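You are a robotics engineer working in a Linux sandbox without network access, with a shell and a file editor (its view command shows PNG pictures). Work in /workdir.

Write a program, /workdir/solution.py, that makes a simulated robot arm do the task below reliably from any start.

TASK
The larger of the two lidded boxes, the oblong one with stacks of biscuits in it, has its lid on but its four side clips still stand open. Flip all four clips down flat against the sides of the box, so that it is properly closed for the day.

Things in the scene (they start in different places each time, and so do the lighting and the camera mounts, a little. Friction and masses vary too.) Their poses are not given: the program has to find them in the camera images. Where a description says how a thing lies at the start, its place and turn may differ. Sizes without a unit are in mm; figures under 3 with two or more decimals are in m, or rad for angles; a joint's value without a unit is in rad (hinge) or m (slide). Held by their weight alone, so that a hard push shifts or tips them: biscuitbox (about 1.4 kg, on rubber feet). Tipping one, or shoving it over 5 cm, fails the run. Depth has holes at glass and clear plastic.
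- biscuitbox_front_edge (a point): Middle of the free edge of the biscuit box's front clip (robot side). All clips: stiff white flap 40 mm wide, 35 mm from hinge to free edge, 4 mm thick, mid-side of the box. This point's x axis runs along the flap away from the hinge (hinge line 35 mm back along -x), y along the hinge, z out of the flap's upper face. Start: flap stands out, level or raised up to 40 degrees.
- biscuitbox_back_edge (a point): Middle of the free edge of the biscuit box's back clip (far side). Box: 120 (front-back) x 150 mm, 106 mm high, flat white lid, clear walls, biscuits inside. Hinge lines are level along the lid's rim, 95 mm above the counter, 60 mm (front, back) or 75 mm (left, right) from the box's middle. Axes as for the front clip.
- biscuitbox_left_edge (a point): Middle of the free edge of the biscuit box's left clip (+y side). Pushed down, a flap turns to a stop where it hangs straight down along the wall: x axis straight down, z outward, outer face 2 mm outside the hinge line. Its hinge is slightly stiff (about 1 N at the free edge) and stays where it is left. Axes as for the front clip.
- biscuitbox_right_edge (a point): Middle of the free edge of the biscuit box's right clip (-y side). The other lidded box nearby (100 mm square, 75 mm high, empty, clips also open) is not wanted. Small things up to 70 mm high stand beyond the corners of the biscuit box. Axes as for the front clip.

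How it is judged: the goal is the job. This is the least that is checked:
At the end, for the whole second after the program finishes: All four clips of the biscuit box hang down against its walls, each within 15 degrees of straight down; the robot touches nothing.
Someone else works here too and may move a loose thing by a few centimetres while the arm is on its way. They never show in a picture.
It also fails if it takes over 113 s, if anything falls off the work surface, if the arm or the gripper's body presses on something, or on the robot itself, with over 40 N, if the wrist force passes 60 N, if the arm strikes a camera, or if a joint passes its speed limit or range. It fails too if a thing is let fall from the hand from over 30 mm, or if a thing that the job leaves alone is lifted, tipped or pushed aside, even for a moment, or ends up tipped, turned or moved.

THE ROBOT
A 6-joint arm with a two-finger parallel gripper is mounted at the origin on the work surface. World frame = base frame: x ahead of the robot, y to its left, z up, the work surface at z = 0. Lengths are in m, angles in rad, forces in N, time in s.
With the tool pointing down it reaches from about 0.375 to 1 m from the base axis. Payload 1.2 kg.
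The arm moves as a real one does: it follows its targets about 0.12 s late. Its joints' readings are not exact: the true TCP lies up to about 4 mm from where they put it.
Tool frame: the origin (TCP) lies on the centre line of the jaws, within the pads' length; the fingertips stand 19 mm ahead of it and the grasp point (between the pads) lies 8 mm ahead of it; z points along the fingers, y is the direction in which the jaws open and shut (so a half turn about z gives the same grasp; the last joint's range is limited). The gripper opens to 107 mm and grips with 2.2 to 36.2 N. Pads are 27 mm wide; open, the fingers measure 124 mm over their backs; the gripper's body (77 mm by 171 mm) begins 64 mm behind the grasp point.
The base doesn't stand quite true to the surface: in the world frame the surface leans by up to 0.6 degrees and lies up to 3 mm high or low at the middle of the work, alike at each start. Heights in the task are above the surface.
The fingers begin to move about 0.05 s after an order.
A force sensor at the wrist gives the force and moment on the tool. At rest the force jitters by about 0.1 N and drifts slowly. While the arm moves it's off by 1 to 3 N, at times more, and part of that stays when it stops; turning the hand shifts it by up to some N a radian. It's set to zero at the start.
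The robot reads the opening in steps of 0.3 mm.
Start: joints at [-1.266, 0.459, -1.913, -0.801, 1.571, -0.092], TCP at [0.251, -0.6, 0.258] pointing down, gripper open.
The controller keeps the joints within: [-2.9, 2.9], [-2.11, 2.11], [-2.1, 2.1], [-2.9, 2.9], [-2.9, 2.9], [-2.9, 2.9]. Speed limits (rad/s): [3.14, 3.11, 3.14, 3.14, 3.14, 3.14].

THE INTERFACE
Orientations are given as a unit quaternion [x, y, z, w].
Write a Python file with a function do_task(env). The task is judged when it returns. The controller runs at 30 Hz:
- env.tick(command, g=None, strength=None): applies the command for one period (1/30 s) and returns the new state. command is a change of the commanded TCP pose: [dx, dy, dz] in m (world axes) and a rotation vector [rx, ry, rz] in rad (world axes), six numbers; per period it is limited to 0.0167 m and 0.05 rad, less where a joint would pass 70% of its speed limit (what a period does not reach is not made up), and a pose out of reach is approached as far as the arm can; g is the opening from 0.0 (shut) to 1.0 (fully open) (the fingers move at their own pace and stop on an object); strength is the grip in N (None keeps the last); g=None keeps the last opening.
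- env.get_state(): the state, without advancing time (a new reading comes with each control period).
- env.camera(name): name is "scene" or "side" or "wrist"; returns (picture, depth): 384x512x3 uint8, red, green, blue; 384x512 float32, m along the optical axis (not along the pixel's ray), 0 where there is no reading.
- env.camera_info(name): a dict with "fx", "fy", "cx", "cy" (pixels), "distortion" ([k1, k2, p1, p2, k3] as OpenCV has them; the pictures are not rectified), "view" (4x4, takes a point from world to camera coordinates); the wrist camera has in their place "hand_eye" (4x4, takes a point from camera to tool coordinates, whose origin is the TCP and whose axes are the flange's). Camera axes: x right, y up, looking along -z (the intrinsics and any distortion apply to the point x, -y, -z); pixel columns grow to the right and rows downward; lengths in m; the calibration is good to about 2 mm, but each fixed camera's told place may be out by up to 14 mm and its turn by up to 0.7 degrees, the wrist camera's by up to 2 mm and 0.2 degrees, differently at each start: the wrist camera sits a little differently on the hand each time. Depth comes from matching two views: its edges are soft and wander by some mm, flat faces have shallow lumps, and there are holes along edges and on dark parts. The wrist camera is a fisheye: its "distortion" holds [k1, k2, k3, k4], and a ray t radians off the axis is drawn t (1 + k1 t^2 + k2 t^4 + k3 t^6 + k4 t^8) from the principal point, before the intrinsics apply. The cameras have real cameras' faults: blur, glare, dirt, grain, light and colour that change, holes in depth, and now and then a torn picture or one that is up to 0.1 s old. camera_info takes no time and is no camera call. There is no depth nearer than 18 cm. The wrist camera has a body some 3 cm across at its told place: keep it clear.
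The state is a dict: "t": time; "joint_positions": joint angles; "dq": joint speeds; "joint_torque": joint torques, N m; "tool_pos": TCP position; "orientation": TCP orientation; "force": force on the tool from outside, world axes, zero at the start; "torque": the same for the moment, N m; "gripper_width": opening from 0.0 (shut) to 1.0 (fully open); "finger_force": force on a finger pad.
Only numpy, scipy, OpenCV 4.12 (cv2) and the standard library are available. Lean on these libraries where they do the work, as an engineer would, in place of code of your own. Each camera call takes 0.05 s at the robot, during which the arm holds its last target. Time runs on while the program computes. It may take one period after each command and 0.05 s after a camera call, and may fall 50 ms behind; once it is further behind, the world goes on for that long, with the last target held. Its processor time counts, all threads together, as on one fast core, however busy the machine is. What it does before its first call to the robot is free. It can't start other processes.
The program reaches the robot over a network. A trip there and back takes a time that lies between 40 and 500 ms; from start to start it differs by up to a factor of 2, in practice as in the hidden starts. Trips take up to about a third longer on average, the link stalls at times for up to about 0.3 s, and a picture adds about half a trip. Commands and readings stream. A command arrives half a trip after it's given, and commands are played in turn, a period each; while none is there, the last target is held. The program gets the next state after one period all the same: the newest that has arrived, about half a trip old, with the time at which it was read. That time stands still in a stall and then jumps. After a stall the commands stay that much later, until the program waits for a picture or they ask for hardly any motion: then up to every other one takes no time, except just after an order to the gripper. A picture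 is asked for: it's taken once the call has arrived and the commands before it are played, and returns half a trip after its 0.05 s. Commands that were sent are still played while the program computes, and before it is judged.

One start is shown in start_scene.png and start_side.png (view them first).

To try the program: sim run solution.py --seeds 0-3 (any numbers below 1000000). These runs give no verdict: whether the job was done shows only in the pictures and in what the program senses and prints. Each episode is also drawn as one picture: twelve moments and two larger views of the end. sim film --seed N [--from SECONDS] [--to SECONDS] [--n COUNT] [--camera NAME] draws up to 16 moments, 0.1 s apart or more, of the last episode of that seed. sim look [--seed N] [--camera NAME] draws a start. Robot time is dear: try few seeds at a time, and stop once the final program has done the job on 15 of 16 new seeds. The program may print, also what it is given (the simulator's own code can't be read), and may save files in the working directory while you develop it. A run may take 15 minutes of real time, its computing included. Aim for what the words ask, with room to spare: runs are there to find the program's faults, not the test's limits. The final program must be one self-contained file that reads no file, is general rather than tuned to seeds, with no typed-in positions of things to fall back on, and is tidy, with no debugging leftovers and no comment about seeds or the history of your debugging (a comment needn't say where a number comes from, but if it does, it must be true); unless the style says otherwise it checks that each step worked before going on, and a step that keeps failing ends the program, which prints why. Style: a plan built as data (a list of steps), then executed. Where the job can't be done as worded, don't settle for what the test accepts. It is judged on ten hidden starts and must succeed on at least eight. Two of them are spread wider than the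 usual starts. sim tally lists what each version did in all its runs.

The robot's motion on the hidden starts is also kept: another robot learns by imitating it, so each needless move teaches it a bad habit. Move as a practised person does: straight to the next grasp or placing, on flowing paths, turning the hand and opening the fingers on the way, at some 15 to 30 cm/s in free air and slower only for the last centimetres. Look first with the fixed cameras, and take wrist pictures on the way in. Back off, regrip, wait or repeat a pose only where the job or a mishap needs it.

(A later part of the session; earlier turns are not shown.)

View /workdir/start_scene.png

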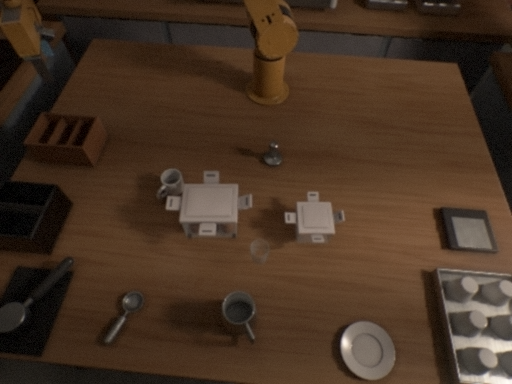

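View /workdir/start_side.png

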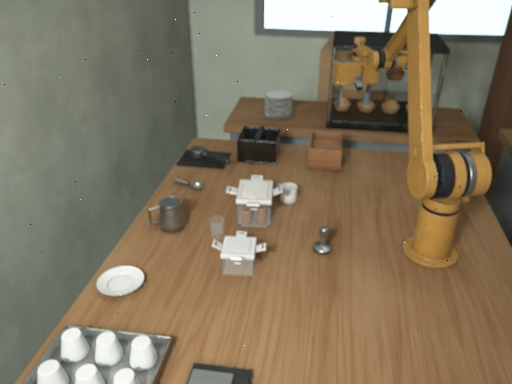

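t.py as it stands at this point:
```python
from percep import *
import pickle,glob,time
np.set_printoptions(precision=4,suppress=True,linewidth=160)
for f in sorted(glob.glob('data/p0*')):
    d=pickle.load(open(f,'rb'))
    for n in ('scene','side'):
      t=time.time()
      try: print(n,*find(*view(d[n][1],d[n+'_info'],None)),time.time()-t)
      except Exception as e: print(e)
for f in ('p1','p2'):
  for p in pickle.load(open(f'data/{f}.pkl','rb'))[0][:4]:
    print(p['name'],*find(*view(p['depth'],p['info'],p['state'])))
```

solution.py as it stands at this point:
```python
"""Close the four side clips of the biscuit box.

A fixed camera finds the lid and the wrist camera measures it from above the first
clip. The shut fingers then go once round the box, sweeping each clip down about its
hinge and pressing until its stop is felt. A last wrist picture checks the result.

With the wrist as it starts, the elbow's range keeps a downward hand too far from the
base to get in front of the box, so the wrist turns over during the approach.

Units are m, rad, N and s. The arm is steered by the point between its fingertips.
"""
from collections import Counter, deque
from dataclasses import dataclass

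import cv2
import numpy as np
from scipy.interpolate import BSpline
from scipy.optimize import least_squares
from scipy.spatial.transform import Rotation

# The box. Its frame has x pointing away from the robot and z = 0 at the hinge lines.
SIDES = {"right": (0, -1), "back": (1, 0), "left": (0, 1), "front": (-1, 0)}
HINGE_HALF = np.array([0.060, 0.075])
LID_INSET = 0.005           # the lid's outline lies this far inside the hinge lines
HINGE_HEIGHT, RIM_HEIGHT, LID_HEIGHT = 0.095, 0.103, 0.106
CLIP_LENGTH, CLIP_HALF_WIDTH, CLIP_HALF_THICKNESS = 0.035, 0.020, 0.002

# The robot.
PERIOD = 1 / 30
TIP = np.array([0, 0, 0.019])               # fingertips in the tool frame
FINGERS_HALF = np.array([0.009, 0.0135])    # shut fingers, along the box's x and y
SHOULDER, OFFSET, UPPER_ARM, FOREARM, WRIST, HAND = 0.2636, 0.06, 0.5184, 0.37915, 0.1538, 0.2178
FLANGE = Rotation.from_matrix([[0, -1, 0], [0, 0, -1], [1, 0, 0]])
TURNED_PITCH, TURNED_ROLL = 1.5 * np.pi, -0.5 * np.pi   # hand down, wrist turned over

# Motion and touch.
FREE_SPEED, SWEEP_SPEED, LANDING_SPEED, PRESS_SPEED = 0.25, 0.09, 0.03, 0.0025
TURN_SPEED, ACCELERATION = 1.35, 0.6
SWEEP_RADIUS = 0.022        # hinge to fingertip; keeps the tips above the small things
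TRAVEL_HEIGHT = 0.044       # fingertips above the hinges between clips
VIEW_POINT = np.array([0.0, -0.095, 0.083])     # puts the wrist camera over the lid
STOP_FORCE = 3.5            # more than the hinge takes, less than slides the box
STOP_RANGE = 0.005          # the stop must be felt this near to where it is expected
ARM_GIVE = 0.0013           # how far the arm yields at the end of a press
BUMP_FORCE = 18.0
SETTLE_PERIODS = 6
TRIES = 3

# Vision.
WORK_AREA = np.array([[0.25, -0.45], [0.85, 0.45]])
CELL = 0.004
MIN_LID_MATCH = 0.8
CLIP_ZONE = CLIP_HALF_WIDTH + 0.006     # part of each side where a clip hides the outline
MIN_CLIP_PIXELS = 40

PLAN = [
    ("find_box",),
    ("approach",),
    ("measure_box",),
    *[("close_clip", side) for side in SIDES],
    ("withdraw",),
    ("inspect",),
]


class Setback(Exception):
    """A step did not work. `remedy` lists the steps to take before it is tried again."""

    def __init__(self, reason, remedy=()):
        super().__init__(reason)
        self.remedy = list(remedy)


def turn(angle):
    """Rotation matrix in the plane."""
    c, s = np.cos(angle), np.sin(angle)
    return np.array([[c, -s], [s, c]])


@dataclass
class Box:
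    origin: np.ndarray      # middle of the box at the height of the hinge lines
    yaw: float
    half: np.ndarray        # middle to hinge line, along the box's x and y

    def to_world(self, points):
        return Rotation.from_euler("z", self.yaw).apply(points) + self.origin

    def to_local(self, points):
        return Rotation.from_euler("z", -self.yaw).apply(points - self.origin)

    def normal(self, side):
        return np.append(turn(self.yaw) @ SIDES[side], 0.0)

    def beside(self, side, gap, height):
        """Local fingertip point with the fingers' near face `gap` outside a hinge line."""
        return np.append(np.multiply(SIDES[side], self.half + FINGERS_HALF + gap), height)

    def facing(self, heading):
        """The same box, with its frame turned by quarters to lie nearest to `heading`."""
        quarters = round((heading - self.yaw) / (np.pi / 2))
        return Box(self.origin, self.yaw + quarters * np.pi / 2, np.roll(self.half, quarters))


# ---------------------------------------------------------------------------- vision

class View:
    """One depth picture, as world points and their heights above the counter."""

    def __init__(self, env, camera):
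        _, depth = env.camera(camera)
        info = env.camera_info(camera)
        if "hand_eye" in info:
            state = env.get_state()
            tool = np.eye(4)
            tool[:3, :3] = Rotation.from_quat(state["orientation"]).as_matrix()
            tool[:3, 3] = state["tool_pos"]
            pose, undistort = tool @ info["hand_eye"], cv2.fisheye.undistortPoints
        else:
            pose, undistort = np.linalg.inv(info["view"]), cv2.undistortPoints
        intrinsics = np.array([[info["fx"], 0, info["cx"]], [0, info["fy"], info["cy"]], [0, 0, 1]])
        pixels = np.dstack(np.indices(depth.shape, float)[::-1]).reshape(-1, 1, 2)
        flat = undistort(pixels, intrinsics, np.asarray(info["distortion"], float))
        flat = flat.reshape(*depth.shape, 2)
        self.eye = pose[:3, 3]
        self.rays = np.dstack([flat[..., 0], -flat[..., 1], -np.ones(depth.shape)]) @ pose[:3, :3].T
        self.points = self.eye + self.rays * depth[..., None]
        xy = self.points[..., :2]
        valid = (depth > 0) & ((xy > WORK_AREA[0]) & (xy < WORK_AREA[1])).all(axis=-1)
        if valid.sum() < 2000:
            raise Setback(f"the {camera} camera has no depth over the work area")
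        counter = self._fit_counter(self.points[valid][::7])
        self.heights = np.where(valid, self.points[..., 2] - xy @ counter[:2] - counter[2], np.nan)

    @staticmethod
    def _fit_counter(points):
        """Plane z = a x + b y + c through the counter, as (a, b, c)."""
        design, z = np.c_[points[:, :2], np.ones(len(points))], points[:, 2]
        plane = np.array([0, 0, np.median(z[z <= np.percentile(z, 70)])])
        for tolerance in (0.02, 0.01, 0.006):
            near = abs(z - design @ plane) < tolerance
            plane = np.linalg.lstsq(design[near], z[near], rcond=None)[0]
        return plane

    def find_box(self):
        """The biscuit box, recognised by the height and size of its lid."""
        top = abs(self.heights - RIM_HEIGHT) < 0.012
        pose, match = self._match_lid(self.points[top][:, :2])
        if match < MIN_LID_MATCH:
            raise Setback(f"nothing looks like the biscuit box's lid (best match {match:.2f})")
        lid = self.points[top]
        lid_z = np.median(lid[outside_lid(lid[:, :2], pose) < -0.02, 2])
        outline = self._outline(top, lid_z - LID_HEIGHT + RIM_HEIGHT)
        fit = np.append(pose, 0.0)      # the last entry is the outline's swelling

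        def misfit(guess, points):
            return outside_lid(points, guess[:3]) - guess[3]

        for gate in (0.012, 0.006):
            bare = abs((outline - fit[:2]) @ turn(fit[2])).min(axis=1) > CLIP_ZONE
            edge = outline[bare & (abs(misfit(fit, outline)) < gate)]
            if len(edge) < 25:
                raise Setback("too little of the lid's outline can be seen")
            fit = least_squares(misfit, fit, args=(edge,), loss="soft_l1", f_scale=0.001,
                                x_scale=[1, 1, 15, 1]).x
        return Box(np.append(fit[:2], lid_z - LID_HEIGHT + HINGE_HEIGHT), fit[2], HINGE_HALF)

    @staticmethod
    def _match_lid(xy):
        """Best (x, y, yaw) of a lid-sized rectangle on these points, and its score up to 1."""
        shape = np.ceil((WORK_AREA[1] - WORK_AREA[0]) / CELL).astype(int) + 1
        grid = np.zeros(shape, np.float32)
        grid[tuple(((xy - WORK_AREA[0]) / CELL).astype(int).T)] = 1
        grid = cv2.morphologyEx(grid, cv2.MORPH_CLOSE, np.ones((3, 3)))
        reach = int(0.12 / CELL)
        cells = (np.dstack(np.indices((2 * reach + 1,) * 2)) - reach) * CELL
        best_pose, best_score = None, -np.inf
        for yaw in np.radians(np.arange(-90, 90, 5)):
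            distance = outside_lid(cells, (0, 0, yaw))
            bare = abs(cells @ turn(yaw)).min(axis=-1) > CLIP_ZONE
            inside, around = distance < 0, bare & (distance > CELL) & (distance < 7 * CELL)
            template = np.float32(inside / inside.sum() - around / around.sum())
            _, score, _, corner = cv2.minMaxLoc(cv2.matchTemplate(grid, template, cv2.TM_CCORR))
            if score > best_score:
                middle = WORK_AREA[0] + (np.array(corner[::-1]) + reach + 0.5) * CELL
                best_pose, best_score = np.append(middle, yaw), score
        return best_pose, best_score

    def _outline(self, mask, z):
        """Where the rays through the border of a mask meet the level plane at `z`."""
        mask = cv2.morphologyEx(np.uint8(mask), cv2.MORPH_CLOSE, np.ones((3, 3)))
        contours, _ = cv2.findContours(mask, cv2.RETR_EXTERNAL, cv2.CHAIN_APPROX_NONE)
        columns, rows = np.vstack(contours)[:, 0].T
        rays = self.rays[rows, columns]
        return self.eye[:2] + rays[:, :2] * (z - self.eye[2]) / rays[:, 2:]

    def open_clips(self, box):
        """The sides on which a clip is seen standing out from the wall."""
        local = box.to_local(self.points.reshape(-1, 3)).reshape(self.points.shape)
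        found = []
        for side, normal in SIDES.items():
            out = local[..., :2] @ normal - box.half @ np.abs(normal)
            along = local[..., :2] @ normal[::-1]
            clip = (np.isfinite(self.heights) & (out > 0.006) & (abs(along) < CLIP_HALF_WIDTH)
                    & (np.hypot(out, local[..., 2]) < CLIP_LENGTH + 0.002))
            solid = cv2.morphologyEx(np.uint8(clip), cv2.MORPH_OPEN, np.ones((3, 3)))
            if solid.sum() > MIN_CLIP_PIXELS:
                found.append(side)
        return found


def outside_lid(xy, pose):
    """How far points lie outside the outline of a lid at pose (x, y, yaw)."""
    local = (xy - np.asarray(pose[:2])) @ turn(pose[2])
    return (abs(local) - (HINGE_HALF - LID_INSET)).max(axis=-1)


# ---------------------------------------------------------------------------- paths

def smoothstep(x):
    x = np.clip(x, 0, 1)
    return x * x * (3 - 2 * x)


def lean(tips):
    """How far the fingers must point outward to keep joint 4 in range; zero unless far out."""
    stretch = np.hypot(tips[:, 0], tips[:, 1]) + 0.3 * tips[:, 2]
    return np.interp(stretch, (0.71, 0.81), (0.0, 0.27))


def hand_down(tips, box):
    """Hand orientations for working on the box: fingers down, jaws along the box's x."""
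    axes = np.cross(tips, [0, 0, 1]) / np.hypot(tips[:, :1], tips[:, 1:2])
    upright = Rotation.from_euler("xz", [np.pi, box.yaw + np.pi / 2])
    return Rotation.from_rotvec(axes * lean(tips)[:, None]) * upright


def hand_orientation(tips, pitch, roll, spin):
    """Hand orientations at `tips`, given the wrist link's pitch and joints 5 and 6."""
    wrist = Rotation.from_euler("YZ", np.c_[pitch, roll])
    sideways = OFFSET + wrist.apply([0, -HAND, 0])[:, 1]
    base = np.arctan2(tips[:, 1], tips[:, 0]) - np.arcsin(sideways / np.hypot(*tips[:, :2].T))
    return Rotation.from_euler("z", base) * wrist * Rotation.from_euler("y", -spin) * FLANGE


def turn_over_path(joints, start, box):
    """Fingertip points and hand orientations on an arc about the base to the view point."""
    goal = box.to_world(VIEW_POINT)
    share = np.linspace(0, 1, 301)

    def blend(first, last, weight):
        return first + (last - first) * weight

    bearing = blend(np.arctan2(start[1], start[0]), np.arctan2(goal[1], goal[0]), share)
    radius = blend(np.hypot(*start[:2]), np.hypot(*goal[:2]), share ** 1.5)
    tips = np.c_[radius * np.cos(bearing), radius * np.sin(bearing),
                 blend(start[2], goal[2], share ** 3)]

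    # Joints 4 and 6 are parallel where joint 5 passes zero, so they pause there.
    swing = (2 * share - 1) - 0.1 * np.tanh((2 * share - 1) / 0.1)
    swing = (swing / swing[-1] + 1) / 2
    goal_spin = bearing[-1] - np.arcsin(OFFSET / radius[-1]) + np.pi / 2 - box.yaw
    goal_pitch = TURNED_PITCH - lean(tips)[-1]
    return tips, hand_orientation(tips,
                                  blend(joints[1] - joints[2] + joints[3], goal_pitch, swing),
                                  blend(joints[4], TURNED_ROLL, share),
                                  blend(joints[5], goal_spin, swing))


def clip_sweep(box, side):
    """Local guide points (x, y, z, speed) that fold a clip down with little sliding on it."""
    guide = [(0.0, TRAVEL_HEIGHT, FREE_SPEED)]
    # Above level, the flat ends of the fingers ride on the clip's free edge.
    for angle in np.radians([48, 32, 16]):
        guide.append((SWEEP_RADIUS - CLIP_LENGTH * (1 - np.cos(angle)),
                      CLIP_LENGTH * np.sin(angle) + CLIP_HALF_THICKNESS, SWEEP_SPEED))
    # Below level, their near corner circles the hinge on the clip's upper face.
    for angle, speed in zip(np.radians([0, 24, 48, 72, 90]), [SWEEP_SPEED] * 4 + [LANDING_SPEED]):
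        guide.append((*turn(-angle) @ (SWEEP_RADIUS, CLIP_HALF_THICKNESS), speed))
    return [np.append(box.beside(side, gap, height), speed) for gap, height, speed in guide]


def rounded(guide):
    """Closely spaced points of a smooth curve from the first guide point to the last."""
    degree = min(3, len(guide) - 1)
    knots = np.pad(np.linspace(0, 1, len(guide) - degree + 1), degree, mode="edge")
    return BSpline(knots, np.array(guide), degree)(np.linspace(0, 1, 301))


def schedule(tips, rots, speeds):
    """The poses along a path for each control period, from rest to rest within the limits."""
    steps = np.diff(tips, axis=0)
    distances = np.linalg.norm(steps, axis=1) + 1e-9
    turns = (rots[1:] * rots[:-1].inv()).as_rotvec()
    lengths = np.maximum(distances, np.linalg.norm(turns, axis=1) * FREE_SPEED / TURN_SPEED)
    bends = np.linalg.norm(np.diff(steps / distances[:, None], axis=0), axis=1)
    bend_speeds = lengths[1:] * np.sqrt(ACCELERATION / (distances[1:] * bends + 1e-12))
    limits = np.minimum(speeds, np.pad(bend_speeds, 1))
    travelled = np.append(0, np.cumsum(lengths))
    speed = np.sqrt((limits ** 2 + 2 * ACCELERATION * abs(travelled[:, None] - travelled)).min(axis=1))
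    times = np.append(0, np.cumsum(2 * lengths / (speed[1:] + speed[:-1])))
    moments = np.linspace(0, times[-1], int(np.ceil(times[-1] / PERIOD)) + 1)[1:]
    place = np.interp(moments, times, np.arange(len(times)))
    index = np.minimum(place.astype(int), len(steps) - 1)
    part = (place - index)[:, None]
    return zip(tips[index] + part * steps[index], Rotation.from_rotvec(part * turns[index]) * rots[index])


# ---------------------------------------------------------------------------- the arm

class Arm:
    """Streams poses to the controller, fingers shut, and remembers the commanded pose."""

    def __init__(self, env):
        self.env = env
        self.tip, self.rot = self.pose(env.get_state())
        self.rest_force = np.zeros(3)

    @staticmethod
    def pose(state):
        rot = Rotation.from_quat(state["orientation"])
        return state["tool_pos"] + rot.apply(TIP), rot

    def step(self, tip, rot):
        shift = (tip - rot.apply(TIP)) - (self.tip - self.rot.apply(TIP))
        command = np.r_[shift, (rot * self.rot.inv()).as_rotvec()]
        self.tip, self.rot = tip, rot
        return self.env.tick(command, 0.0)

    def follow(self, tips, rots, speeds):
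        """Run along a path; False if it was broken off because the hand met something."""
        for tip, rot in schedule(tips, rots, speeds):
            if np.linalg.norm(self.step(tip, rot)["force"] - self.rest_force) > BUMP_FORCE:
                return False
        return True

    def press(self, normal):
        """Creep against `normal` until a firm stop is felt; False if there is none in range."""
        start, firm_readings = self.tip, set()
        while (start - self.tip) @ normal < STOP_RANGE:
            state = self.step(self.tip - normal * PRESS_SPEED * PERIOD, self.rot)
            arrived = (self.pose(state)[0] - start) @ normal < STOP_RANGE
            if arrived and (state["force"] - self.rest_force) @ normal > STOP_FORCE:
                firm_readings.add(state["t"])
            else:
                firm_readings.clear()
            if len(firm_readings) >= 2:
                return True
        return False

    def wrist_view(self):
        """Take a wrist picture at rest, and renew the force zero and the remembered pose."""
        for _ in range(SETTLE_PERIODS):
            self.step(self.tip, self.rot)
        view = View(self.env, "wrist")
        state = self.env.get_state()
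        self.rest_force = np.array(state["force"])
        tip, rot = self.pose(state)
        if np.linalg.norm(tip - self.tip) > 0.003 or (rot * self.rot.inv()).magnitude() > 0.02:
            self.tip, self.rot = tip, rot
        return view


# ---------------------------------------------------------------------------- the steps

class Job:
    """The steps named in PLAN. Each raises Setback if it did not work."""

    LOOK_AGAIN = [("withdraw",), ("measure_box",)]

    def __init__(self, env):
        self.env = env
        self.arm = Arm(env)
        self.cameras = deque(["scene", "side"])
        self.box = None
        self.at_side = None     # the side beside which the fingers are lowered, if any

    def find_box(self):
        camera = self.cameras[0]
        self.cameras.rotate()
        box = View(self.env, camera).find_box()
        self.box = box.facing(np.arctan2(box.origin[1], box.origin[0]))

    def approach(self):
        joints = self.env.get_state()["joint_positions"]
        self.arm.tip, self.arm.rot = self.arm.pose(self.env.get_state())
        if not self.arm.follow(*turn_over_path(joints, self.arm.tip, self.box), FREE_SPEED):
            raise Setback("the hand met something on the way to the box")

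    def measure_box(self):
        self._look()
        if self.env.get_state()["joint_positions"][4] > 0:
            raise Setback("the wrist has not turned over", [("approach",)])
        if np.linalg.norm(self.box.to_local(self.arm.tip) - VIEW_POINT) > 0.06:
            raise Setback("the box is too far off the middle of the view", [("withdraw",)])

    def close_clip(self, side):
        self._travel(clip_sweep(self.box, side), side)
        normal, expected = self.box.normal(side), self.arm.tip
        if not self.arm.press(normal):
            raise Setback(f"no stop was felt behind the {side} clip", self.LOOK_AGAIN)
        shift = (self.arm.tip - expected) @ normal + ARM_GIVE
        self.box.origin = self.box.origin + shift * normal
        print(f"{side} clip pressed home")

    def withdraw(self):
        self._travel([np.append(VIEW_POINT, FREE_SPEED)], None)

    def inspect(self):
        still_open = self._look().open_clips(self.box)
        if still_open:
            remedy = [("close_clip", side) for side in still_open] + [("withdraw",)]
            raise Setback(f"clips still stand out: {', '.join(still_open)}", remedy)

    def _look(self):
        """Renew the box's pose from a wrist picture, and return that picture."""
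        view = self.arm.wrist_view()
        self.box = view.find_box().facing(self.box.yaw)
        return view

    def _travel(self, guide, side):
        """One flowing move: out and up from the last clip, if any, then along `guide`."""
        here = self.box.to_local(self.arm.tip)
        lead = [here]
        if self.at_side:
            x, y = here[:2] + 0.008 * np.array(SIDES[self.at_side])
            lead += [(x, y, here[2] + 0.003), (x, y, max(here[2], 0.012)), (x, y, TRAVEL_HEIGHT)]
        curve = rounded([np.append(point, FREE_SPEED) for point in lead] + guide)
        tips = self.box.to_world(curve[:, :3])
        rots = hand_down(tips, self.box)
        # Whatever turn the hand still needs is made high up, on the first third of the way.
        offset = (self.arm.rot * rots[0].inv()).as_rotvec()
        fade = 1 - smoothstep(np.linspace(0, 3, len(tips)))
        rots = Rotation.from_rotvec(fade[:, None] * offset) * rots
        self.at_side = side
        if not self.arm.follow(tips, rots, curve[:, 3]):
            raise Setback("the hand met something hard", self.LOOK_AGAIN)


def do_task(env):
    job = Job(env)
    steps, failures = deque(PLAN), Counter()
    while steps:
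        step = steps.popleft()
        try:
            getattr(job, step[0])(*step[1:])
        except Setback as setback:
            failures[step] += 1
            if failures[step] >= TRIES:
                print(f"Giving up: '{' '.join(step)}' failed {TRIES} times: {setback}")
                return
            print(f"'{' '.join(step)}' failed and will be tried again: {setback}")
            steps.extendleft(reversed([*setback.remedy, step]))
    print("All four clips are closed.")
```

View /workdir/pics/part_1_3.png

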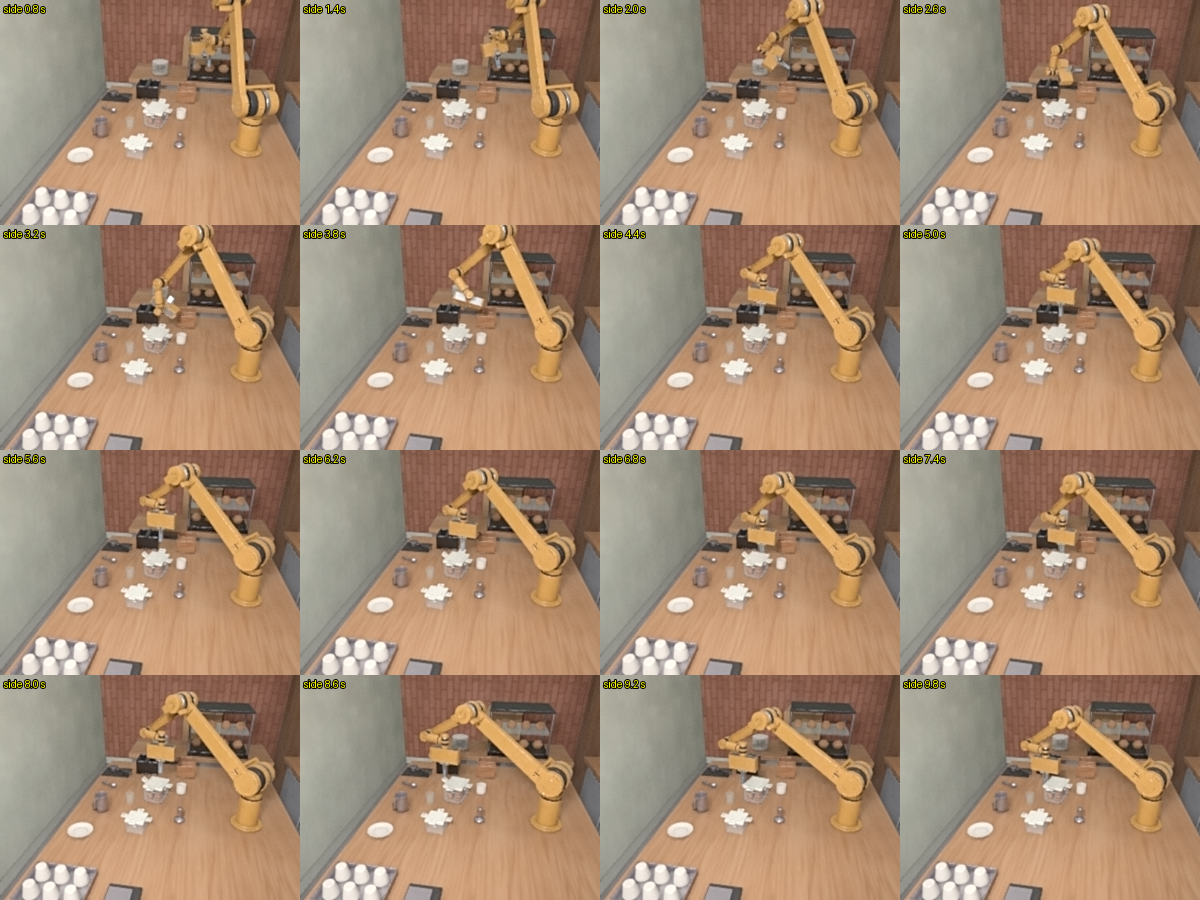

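```bash
cd /workdir; python3 - <<'E'
s=open('solution.py').read()
s=s.replace('''        guide.append((SWEEP_RADIUS - CLIP_LENGTH * (1 - np.cos(angle)),
                      CLIP_LENGTH * np.sin(angle) + CLIP_HALF_THICKNESS, SWEEP_SPEED))
''','''        out, up = turn(angle) @ (CLIP_LENGTH, CLIP_HALF_THICKNESS)
        guide.append((out - CLIP_LENGTH + SWEEP_RADIUS, up, SWEEP_SPEED))
''')
s=s.replace("0.25, 0.09, 0.03, 0.0025","0.25, 0.09, 0.03, 0.002")
open('solution.py','w').write(s)
E
cat > t.py <<'E'
import numpy as np,solution as S,itertools
from scipy.spatial.transform import Rotation as R
q=np.array([-1.2664,0.4585,-1.9129,-0.8,1.5708,-0.0924]); st=np.array([.251,-.599,.2384])
body=np.array(list(itertools.product((-.0385,.0385),(-.0855,.0855),(-.075,-.165)))+[(.095,-.019,-.158)])
for x,y in [(.45,.25),(.5,.17),(.55,-.13),(.45,-.25)]:
  for rel in (-.78,0,.78):
    b=S.Box(np.array([x,y,.095]),np.arctan2(y,x)+rel,S.HINGE_HALF)
    t,r=S.turn_over_path(q,st,b); z=np.array([(t+r.apply(p))[:,2] for p in body]).min(0); i=z.argmin()
    print(x,y,rel,'lowest %.3f at'%z[i],t[i].round(2))
E
python3 t.py
cat > tail2.py <<'E'

def oblique(e):
    b=e.box; arm=e.arm; out=[]
    for pt,side in (([.10,.03,.11],None),([-.10,-.22,.11],None)):
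        arm_path=e._travel([np.append(pt,.25)],None); v=arm.wrist_view()
        L=b.to_local(v.points.reshape(-1,3))[np.isfinite(v.heights).ravel()]
        for s,n in SIDES.items():
            o=L[:,:2]@n-b.half@np.abs(n); a=L[:,:2]@n[::-1]
            m=(abs(a)<.015)&(o>-.004)&(o<.025)&(L[:,2]<-.004)&(L[:,2]>-.031)
            if b.to_local(v.eye)[:2]@n>b.half@np.abs(n)+.02 and m.sum()>20:
                k=np.polyfit(-L[m,2],o[m],1); print('  clip',s,'n',m.sum(),'angle %.1f deg'%np.degrees(np.arctan(k[0])),'face offset %.1f mm'%(1e3*np.median(o[m])))
_init=Job.__init__
def _i(self,env): _init(self,env); env.job=self
Job.__init__=_i
def do_task(env):
    e=Spy(env); _task(e); report(e); oblique(e.job)
E
cat > fA.py <<'E'
_f=Job.find_box
def _g(self): _f(self); self.box.origin=self.box.origin+[.025,-.035,0]; self.box.yaw+=.25
Job.find_box=_g
E
cat > fB.py <<'E'
_m=Job.measure_box; _n=[]
def _g(self):
    _m(self)
    if not _n: self.box.origin=self.box.origin+.009*self.box.normal('right'); _n.append(1)
Job.measure_box=_g
E
cat solution.py tail.py tail2.py fA.py > devA.py; cat solution.py tail.py tail2.py fB.py > devB.py; sim run devA.py --seeds 4;  sim run devB.py --seeds 5
```

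```text
0.45 0.25 -0.78 lowest 0.136 at [ 0.54 -0.18  0.23]
0.45 0.25 0 lowest 0.139 at [ 0.56 -0.2   0.23]
0.45 0.25 0.78 lowest 0.132 at [ 0.59 -0.2   0.23]
0.5 0.17 -0.78 lowest 0.136 at [ 0.52 -0.23  0.23]
0.5 0.17 0 lowest 0.139 at [ 0.55 -0.25  0.23]
0.5 0.17 0.78 lowest 0.132 at [ 0.58 -0.25  0.23]
0.55 -0.13 -0.78 lowest 0.136 at [ 0.44 -0.39  0.23]
0.55 -0.13 0 lowest 0.139 at [ 0.46 -0.42  0.23]
0.55 -0.13 0.78 lowest 0.132 at [ 0.49 -0.42  0.23]
0.45 -0.25 -0.78 lowest 0.136 at [ 0.36 -0.44  0.23]
0.45 -0.25 0 lowest 0.139 at [ 0.37 -0.47  0.23]
0.45 -0.25 0.78 lowest 0.132 at [ 0.4  -0.48  0.23]
seed 4: ran (24.97 s, 0.19 s of it while the program computed)
  peaks (forces smoothed over 0.04 s; joint_speed as a share of its limit): {'wrist_N': 8.65, 'joint_speed': 0.45}
  printed:
      box [547.9 124.6 106.1] yaw -38.0 r 0.562
      box [548.4 125.   95.2] yaw -38.6 r 0.562
    right clip pressed home
    back clip pressed home
    left clip pressed home
    front clip pressed home
      box [549.3 124.4  93.6] yaw -38.4 r 0.563
    All four clips are closed.
      press 0.53s cmd -1.1 felt at 1.8 deepest 1.7 peak 7.0 sweep peak 3.1
      press 0.53s cmd -1.1 felt at -1.1 deepest -1.1 peak 8.4 sweep peak 4.0
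      press 1.33s cmd -2.7 felt at -1.9 deepest -2.1 peak 6.5 sweep peak 2.9
      press 1.00s cmd -2.0 felt at 2.0 deepest 1.8 peak 7.1 sweep peak 2.0
      q3min -1.91 q4max 2.81 q6max 0.92
      clip left n 48 angle -0.7 deg face offset 2.2 mm
      clip right n 79 angle 0.1 deg face offset 2.0 mm
      clip front n 51 angle 0.9 deg face offset 2.2 mm
seed 4 drawn, picture: /workdir/pics/film_12_4.png
1 run
seed 5: ran (32.12 s, 0.27 s of it while the program computed)
  peaks (forces smoothed over 0.04 s; joint_speed as a share of its limit): {'wrist_N': 11.62, 'joint_speed': 0.49}
  printed:
      box [ 535.9 -197.   100.8] yaw -21.0 r 0.571
      box [ 528.7 -189.9   95.1] yaw -21.8 r 0.562
    'close_clip right' failed and will be tried again: no stop was felt behind the right clip
      box [ 528.3 -190.5   94.1] yaw -21.6 r 0.562
    right clip pressed home
    back clip pressed home
    left clip pressed home
    front clip pressed home
      box [ 528.8 -192.4   94.2] yaw -21.6 r 0.563
    All four clips are closed.
      press 2.50s cmd -5.0 felt at 1.0 deepest -4.9 peak 3.0 sweep peak 1.8
      press 0.57s cmd -1.1 felt at 2.2 deepest 2.1 peak 10.0 sweep peak 2.0
      press 1.37s cmd -2.7 felt at -0.8 deepest -1.2 peak 8.0 sweep peak 2.7
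      press 2.27s cmd -4.5 felt at -2.9 deepest -3.5 peak 6.3 sweep peak 2.5
      press 0.77s cmd -1.5 felt at 0.5 deepest -0.6 peak 6.3 sweep peak 2.1
      q3min -1.91 q4max 2.67 q6max 1.69
      clip left n 30 angle -1.3 deg face offset 3.5 mm
      clip right n 66 angle -2.0 deg face offset 0.5 mm
      clip front n 64 angle -1.0 deg face offset 2.9 mm
seed 5 drawn, picture: /workdir/pics/film_13_5.png
1 run
```

```bash
cd /workdir; python3 - <<'E'
s=open('solution.py').read()
def rep(a,b):
    global s
    assert s.count(a)==1,a
    s=s.replace(a,b)
rep('''    tips = np.c_[radius * np.cos(bearing), radius * np.sin(bearing),
                 blend(start[2], goal[2], share ** 3)]
''','''    height = blend(start[2], goal[2], share) + TURN_OVER_RISE * np.sin(np.pi * share)
    tips = np.c_[radius * np.cos(bearing), radius * np.sin(bearing), height]
''')
rep('''SWEEP_RADIUS = 0.022 ''','''TURN_OVER_RISE = 0.08       # keeps the gripper's body high while the hand lies sideways
SWEEP_RADIUS = 0.022 ''')
rep('''STOP_RANGE = 0.005          # the stop must be felt this near to where it is expected
ARM_GIVE = 0.0013           # how far the arm yields at the end of a press
''','''STOP_NEAR = 0.004           # force felt further than this before the stop is the hinge's
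PRESS_TRAVEL = 0.007        # a press goes at most this far beyond the expected stop
''')
rep('''MIN_LID_MATCH = 0.8
''','''MIN_LID_MATCH, CLEAR_LID_MATCH = 0.55, 0.7
CLEAR_OUTLINE_MISFIT = 0.001
MAX_OFF_VIEW = 0.06         # further than this from the view point, the hand is centred anew
''')
rep('''"""The biscuit box, recognised by the height and size of its lid."""''','''"""The biscuit box, known by its lid's height and size, and whether it is seen clearly."""''')
rep('''        return Box(np.append(fit[:2], lid_z - LID_HEIGHT + HINGE_HEIGHT), fit[2], HINGE_HALF)
''','''        clear = match > CLEAR_LID_MATCH and np.median(abs(misfit(fit, edge))) < CLEAR_OUTLINE_MISFIT
        return Box(np.append(fit[:2], lid_z - LID_HEIGHT + HINGE_HEIGHT), fit[2], HINGE_HALF), clear
''')
rep('''        lid_z = np.median(lid[outside_lid(lid[:, :2], pose) < -0.02, 2])
''','''        lid_z = np.median(lid[outside_lid(lid[:, :2], pose) < -0.015, 2])
''')
rep('''    def follow(self, tips, rots, speeds):
        """Run along a path; False if it was broken off because the hand met something."""
        for tip, rot in schedule(tips, rots, speeds):
            if np.linalg.norm(self.step(tip, rot)["force"] - self.rest_force) > BUMP_FORCE:
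''','''    def follow(self, tips, rots, speeds, guarded=True):
        """Run along a path; False if it was broken off because the hand met something."""
        for tip, rot in schedule(tips, rots, speeds):
            force = self.step(tip, rot)["force"] - self.rest_force
            if guarded and np.linalg.norm(force) > BUMP_FORCE:
''')
rep('''        """Creep against `normal` until a firm stop is felt; False if there is none in range."""
        start, firm_readings = self.tip, set()
        while (start - self.tip) @ normal < STOP_RANGE:
            state = self.step(self.tip - normal * PRESS_SPEED * PERIOD, self.rot)
            arrived = (self.pose(state)[0] - start) @ normal < STOP_RANGE
            if arrived and (state["force"] - self.rest_force) @ normal > STOP_FORCE:
                firm_readings.add(state["t"])
            else:
                firm_readings.clear()
            if len(firm_readings) >= 2:
                return True
        return False
''','''        """Creep against `normal` until a firm stop is felt.

        Returns where the stop lies along `normal` from the press's start, or None.
        """
        start, firm_readings = self.tip, set()
        while (start - self.tip) @ normal < PRESS_TRAVEL:
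            state = self.step(self.tip - normal * PRESS_SPEED * PERIOD, self.rot)
            place = (self.pose(state)[0] - start) @ normal
            if place < STOP_NEAR and (state["force"] - self.rest_force) @ normal > STOP_FORCE:
                firm_readings.add(state["t"])
            else:
                firm_readings.clear()
            if len(firm_readings) >= 2:
                return place
        return None
''')
a=s.index('    def find_box(self):\n        camera'); b=s.index('    def _travel(')
s=s[:a]+'''    def find_box(self):
        camera = self.cameras[0]
        self.cameras.rotate()
        box, _ = View(self.env, camera).find_box()
        self.box = box.facing(np.arctan2(box.origin[1], box.origin[0]))
        print(f"{camera} camera: {self.box}")

    def approach(self):
        state = self.env.get_state()
        self.arm.tip, self.arm.rot = self.arm.pose(state)
        tips, rots = turn_over_path(state["joint_positions"], self.arm.tip, self.box)
        if not self.arm.follow(tips, rots, FREE_SPEED):
            raise Setback("the hand met something on the way to the box")

    def measure_box(self):
        self._look()
        if self.env.get_state()["joint_positions"][4] > 0:
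            raise Setback("the wrist has not turned over", [("approach",)])

    def close_clip(self, side):
        self._travel(clip_sweep(self.box, side), side)
        normal = self.box.normal(side)
        stop = self.arm.press(normal)
        if stop is None:
            raise Setback(f"no stop was felt behind the {side} clip", self.LOOK_AGAIN)
        self.box.origin = self.box.origin + stop * normal
        print(f"{side} clip: pressed home, stop {1000 * stop:+.1f} mm from where expected")

    def withdraw(self):
        self._travel([np.append(VIEW_POINT, FREE_SPEED)], None)

    def inspect(self):
        still_open = self._look().open_clips(self.box)
        if still_open:
            remedy = [("close_clip", side) for side in still_open] + [("withdraw",)]
            raise Setback(f"clips still stand out: {', '.join(still_open)}", remedy)

    def _look(self):
        """Renew the box's pose from a wrist picture, and return that picture."""
        view = self.arm.wrist_view()
        box, clear = view.find_box()
        self.box = box.facing(self.box.yaw)
        print(f"wrist camera: {self.box}")
        if not clear or np.linalg.norm(self.box.to_local(self.arm.tip) - VIEW_POINT) > MAX_OFF_VIEW:
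            raise Setback("the lid is not in clear view", [("withdraw",)])
        return view

'''+s[b:]
rep('''curve[:, 3]):
''','''curve[:, 3], guarded=side is not None):
''')
rep('''    def to_world(self''','''    def __str__(self):
        x, y = 1000 * self.origin[:2]
        return f"box at ({x:.0f}, {y:.0f}) mm, turned {np.degrees(self.yaw):.0f} degrees"

    def to_world(self''')
rep('''{setback}")
                return
''','''{setback}")
                if job.at_side:
                    job.withdraw()
                return
''')
open('solution.py','w').write(s)
E
python3 t.py | awk 'NR%3==0'
sed -i 's/b=v.find_box().facing(0); print(p\[.name.\],b,/b,cl=v.find_box(); b=b.facing(0); print(p["name"],b,cl,/' off.py; python3 off.py | grep -v '^\['
python3 - <<'E'
s=open('tail.py').read(); a=s.index('_fb=View'); b=s.index('_pr=Arm'); open('tail.py','w').write(s[:a]+s[b:])
E
sed -i 's/\[.025,-.035,0\]/[-.01,.045,0]/; s/yaw+=.25/yaw-=.2/' fA.py
cat solution.py tail.py fA.py > devA.py; sim run devA.py --seeds 6
```

```text
0.45 0.25 0.78 lowest 0.188 at [ 0.6  -0.18  0.28]
0.5 0.17 0.78 lowest 0.188 at [ 0.58 -0.24  0.28]
0.55 -0.13 0.78 lowest 0.188 at [ 0.49 -0.42  0.28]
0.45 -0.25 0.78 lowest 0.188 at [ 0.4  -0.47  0.28]
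scene box at (499, 185) mm, turned -30 degrees False ['right', 'back', 'left', 'front']
wrist box at (500, 173) mm, turned -30 degrees True ['right', 'back', 'left', 'front']
wrist box at (500, 173) mm, turned -30 degrees True ['right', 'back', 'left', 'front']
wrist box at (501, 207) mm, turned 31 degrees False ['right']
scene box at (512, -195) mm, turned -14 degrees False ['right', 'back', 'left', 'front']
wrist box at (505, -198) mm, turned -14 degrees True ['right', 'back', 'left', 'front']
wrist box at (505, -197) mm, turned -14 degrees True []
scene box at (513, -195) mm, turned -14 degrees True []
side box at (501, -173) mm, turned -10 degrees False []
(0.52, 0.16, 0) [3.9333 1.3    2.0667 2.0667 2.0667 1.3   ] off 0.000 q3min -1.913 q4max 2.614 q5 -1.57 q6max 1.95 dq 1.52 v 0.257 w 0.0449
(0.52, -0.16, 0.6) [3.7    1.3667 2.0667 2.0667 2.0667 1.3333] off 0.000 q3min -1.913 q4max 2.617 q5 -1.57 q6max 2.27 dq 1.56 v 0.249 w 0.0450
(0.43, 0.08, 0.7) [4.0667 1.3    2.0667 2.0667 2.0667 1.3   ] off 0.000 q3min -1.962 q4max 2.433 q5 -1.57 q6max 1.15 dq 1.45 v 0.247 w 0.0446
(0.42, 0.25, -0.7) [4.3    1.3667 2.0667 2.0667 2.0667 1.3333] off 0.000 q3min -1.913 q4max 2.511 q5 -1.57 q6max 1.30 dq 1.36 v 0.266 w 0.0449
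(0.43, -0.1, -0.7) [3.7667 1.3    2.0667 2.0667 2.0667 1.3   ] off 0.000 q3min -1.999 q4max 2.380 q5 -1.57 q6max 2.12 dq 1.53 v 0.247 w 0.0447
(0.6, 0.24, -0.7) [4.4    1.3667 2.0667 2.0667 2.0667 1.3333] off 0.009 q3min -1.913 q4max 2.793 q5 -1.58 q6max 1.12 dq 1.41 v 0.267 w 0.0449
(0.62, -0.24, -0.37) [3.7    1.3    2.0667 2.0667 2.0667 1.3   ] off 0.004 q3min -1.913 q4max 2.799 q5 -1.57 q6max 1.65 dq 1.55 v 0.247 w 0.0447
(0.66, 0.1, 0.15) [3.9    1.3    2.0667 2.0667 2.0667 1.3   ] off 0.004 q3min -1.913 q4max 2.799 q5 -1.58 q6max 1.65 dq 1.52 v 0.247 w 0.0450
seed 6: ran (20.04 s, 0.2 s of it while the program computed)
  peaks (forces smoothed over 0.04 s; joint_speed as a share of its limit): {'wrist_N': 12.77, 'joint_speed': 0.42}
  printed:
    scene camera: box at (537, 187) mm, turned 14 degrees
    wrist camera: box at (526, 188) mm, turned 13 degrees
    right clip: pressed home, stop +2.0 mm from where expected
    back clip: pressed home, stop -1.0 mm from where expected
    left clip: pressed home, stop -0.9 mm from where expected
    front clip: pressed home, stop +1.0 mm from where expected
    wrist camera: box at (526, 186) mm, turned 13 degrees
    All four clips are closed.
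      press 0.43s cmd -0.9 felt at 2.0 deepest 2.0 peak 10.2 sweep peak 3.3
      press 1.20s cmd -2.4 felt at -1.0 deepest -1.0 peak 7.3 sweep peak 3.8
      press 1.13s cmd -2.3 felt at -0.9 deepest -1.3 peak 6.0 sweep peak 2.9
      press 0.63s cmd -1.3 felt at 1.0 deepest 0.2 peak 6.6 sweep peak 2.8
      q3min -1.91 q4max 2.66 q6max 1.77
seed 6 drawn, picture: /workdir/pics/film_14_6.png
1 run
```

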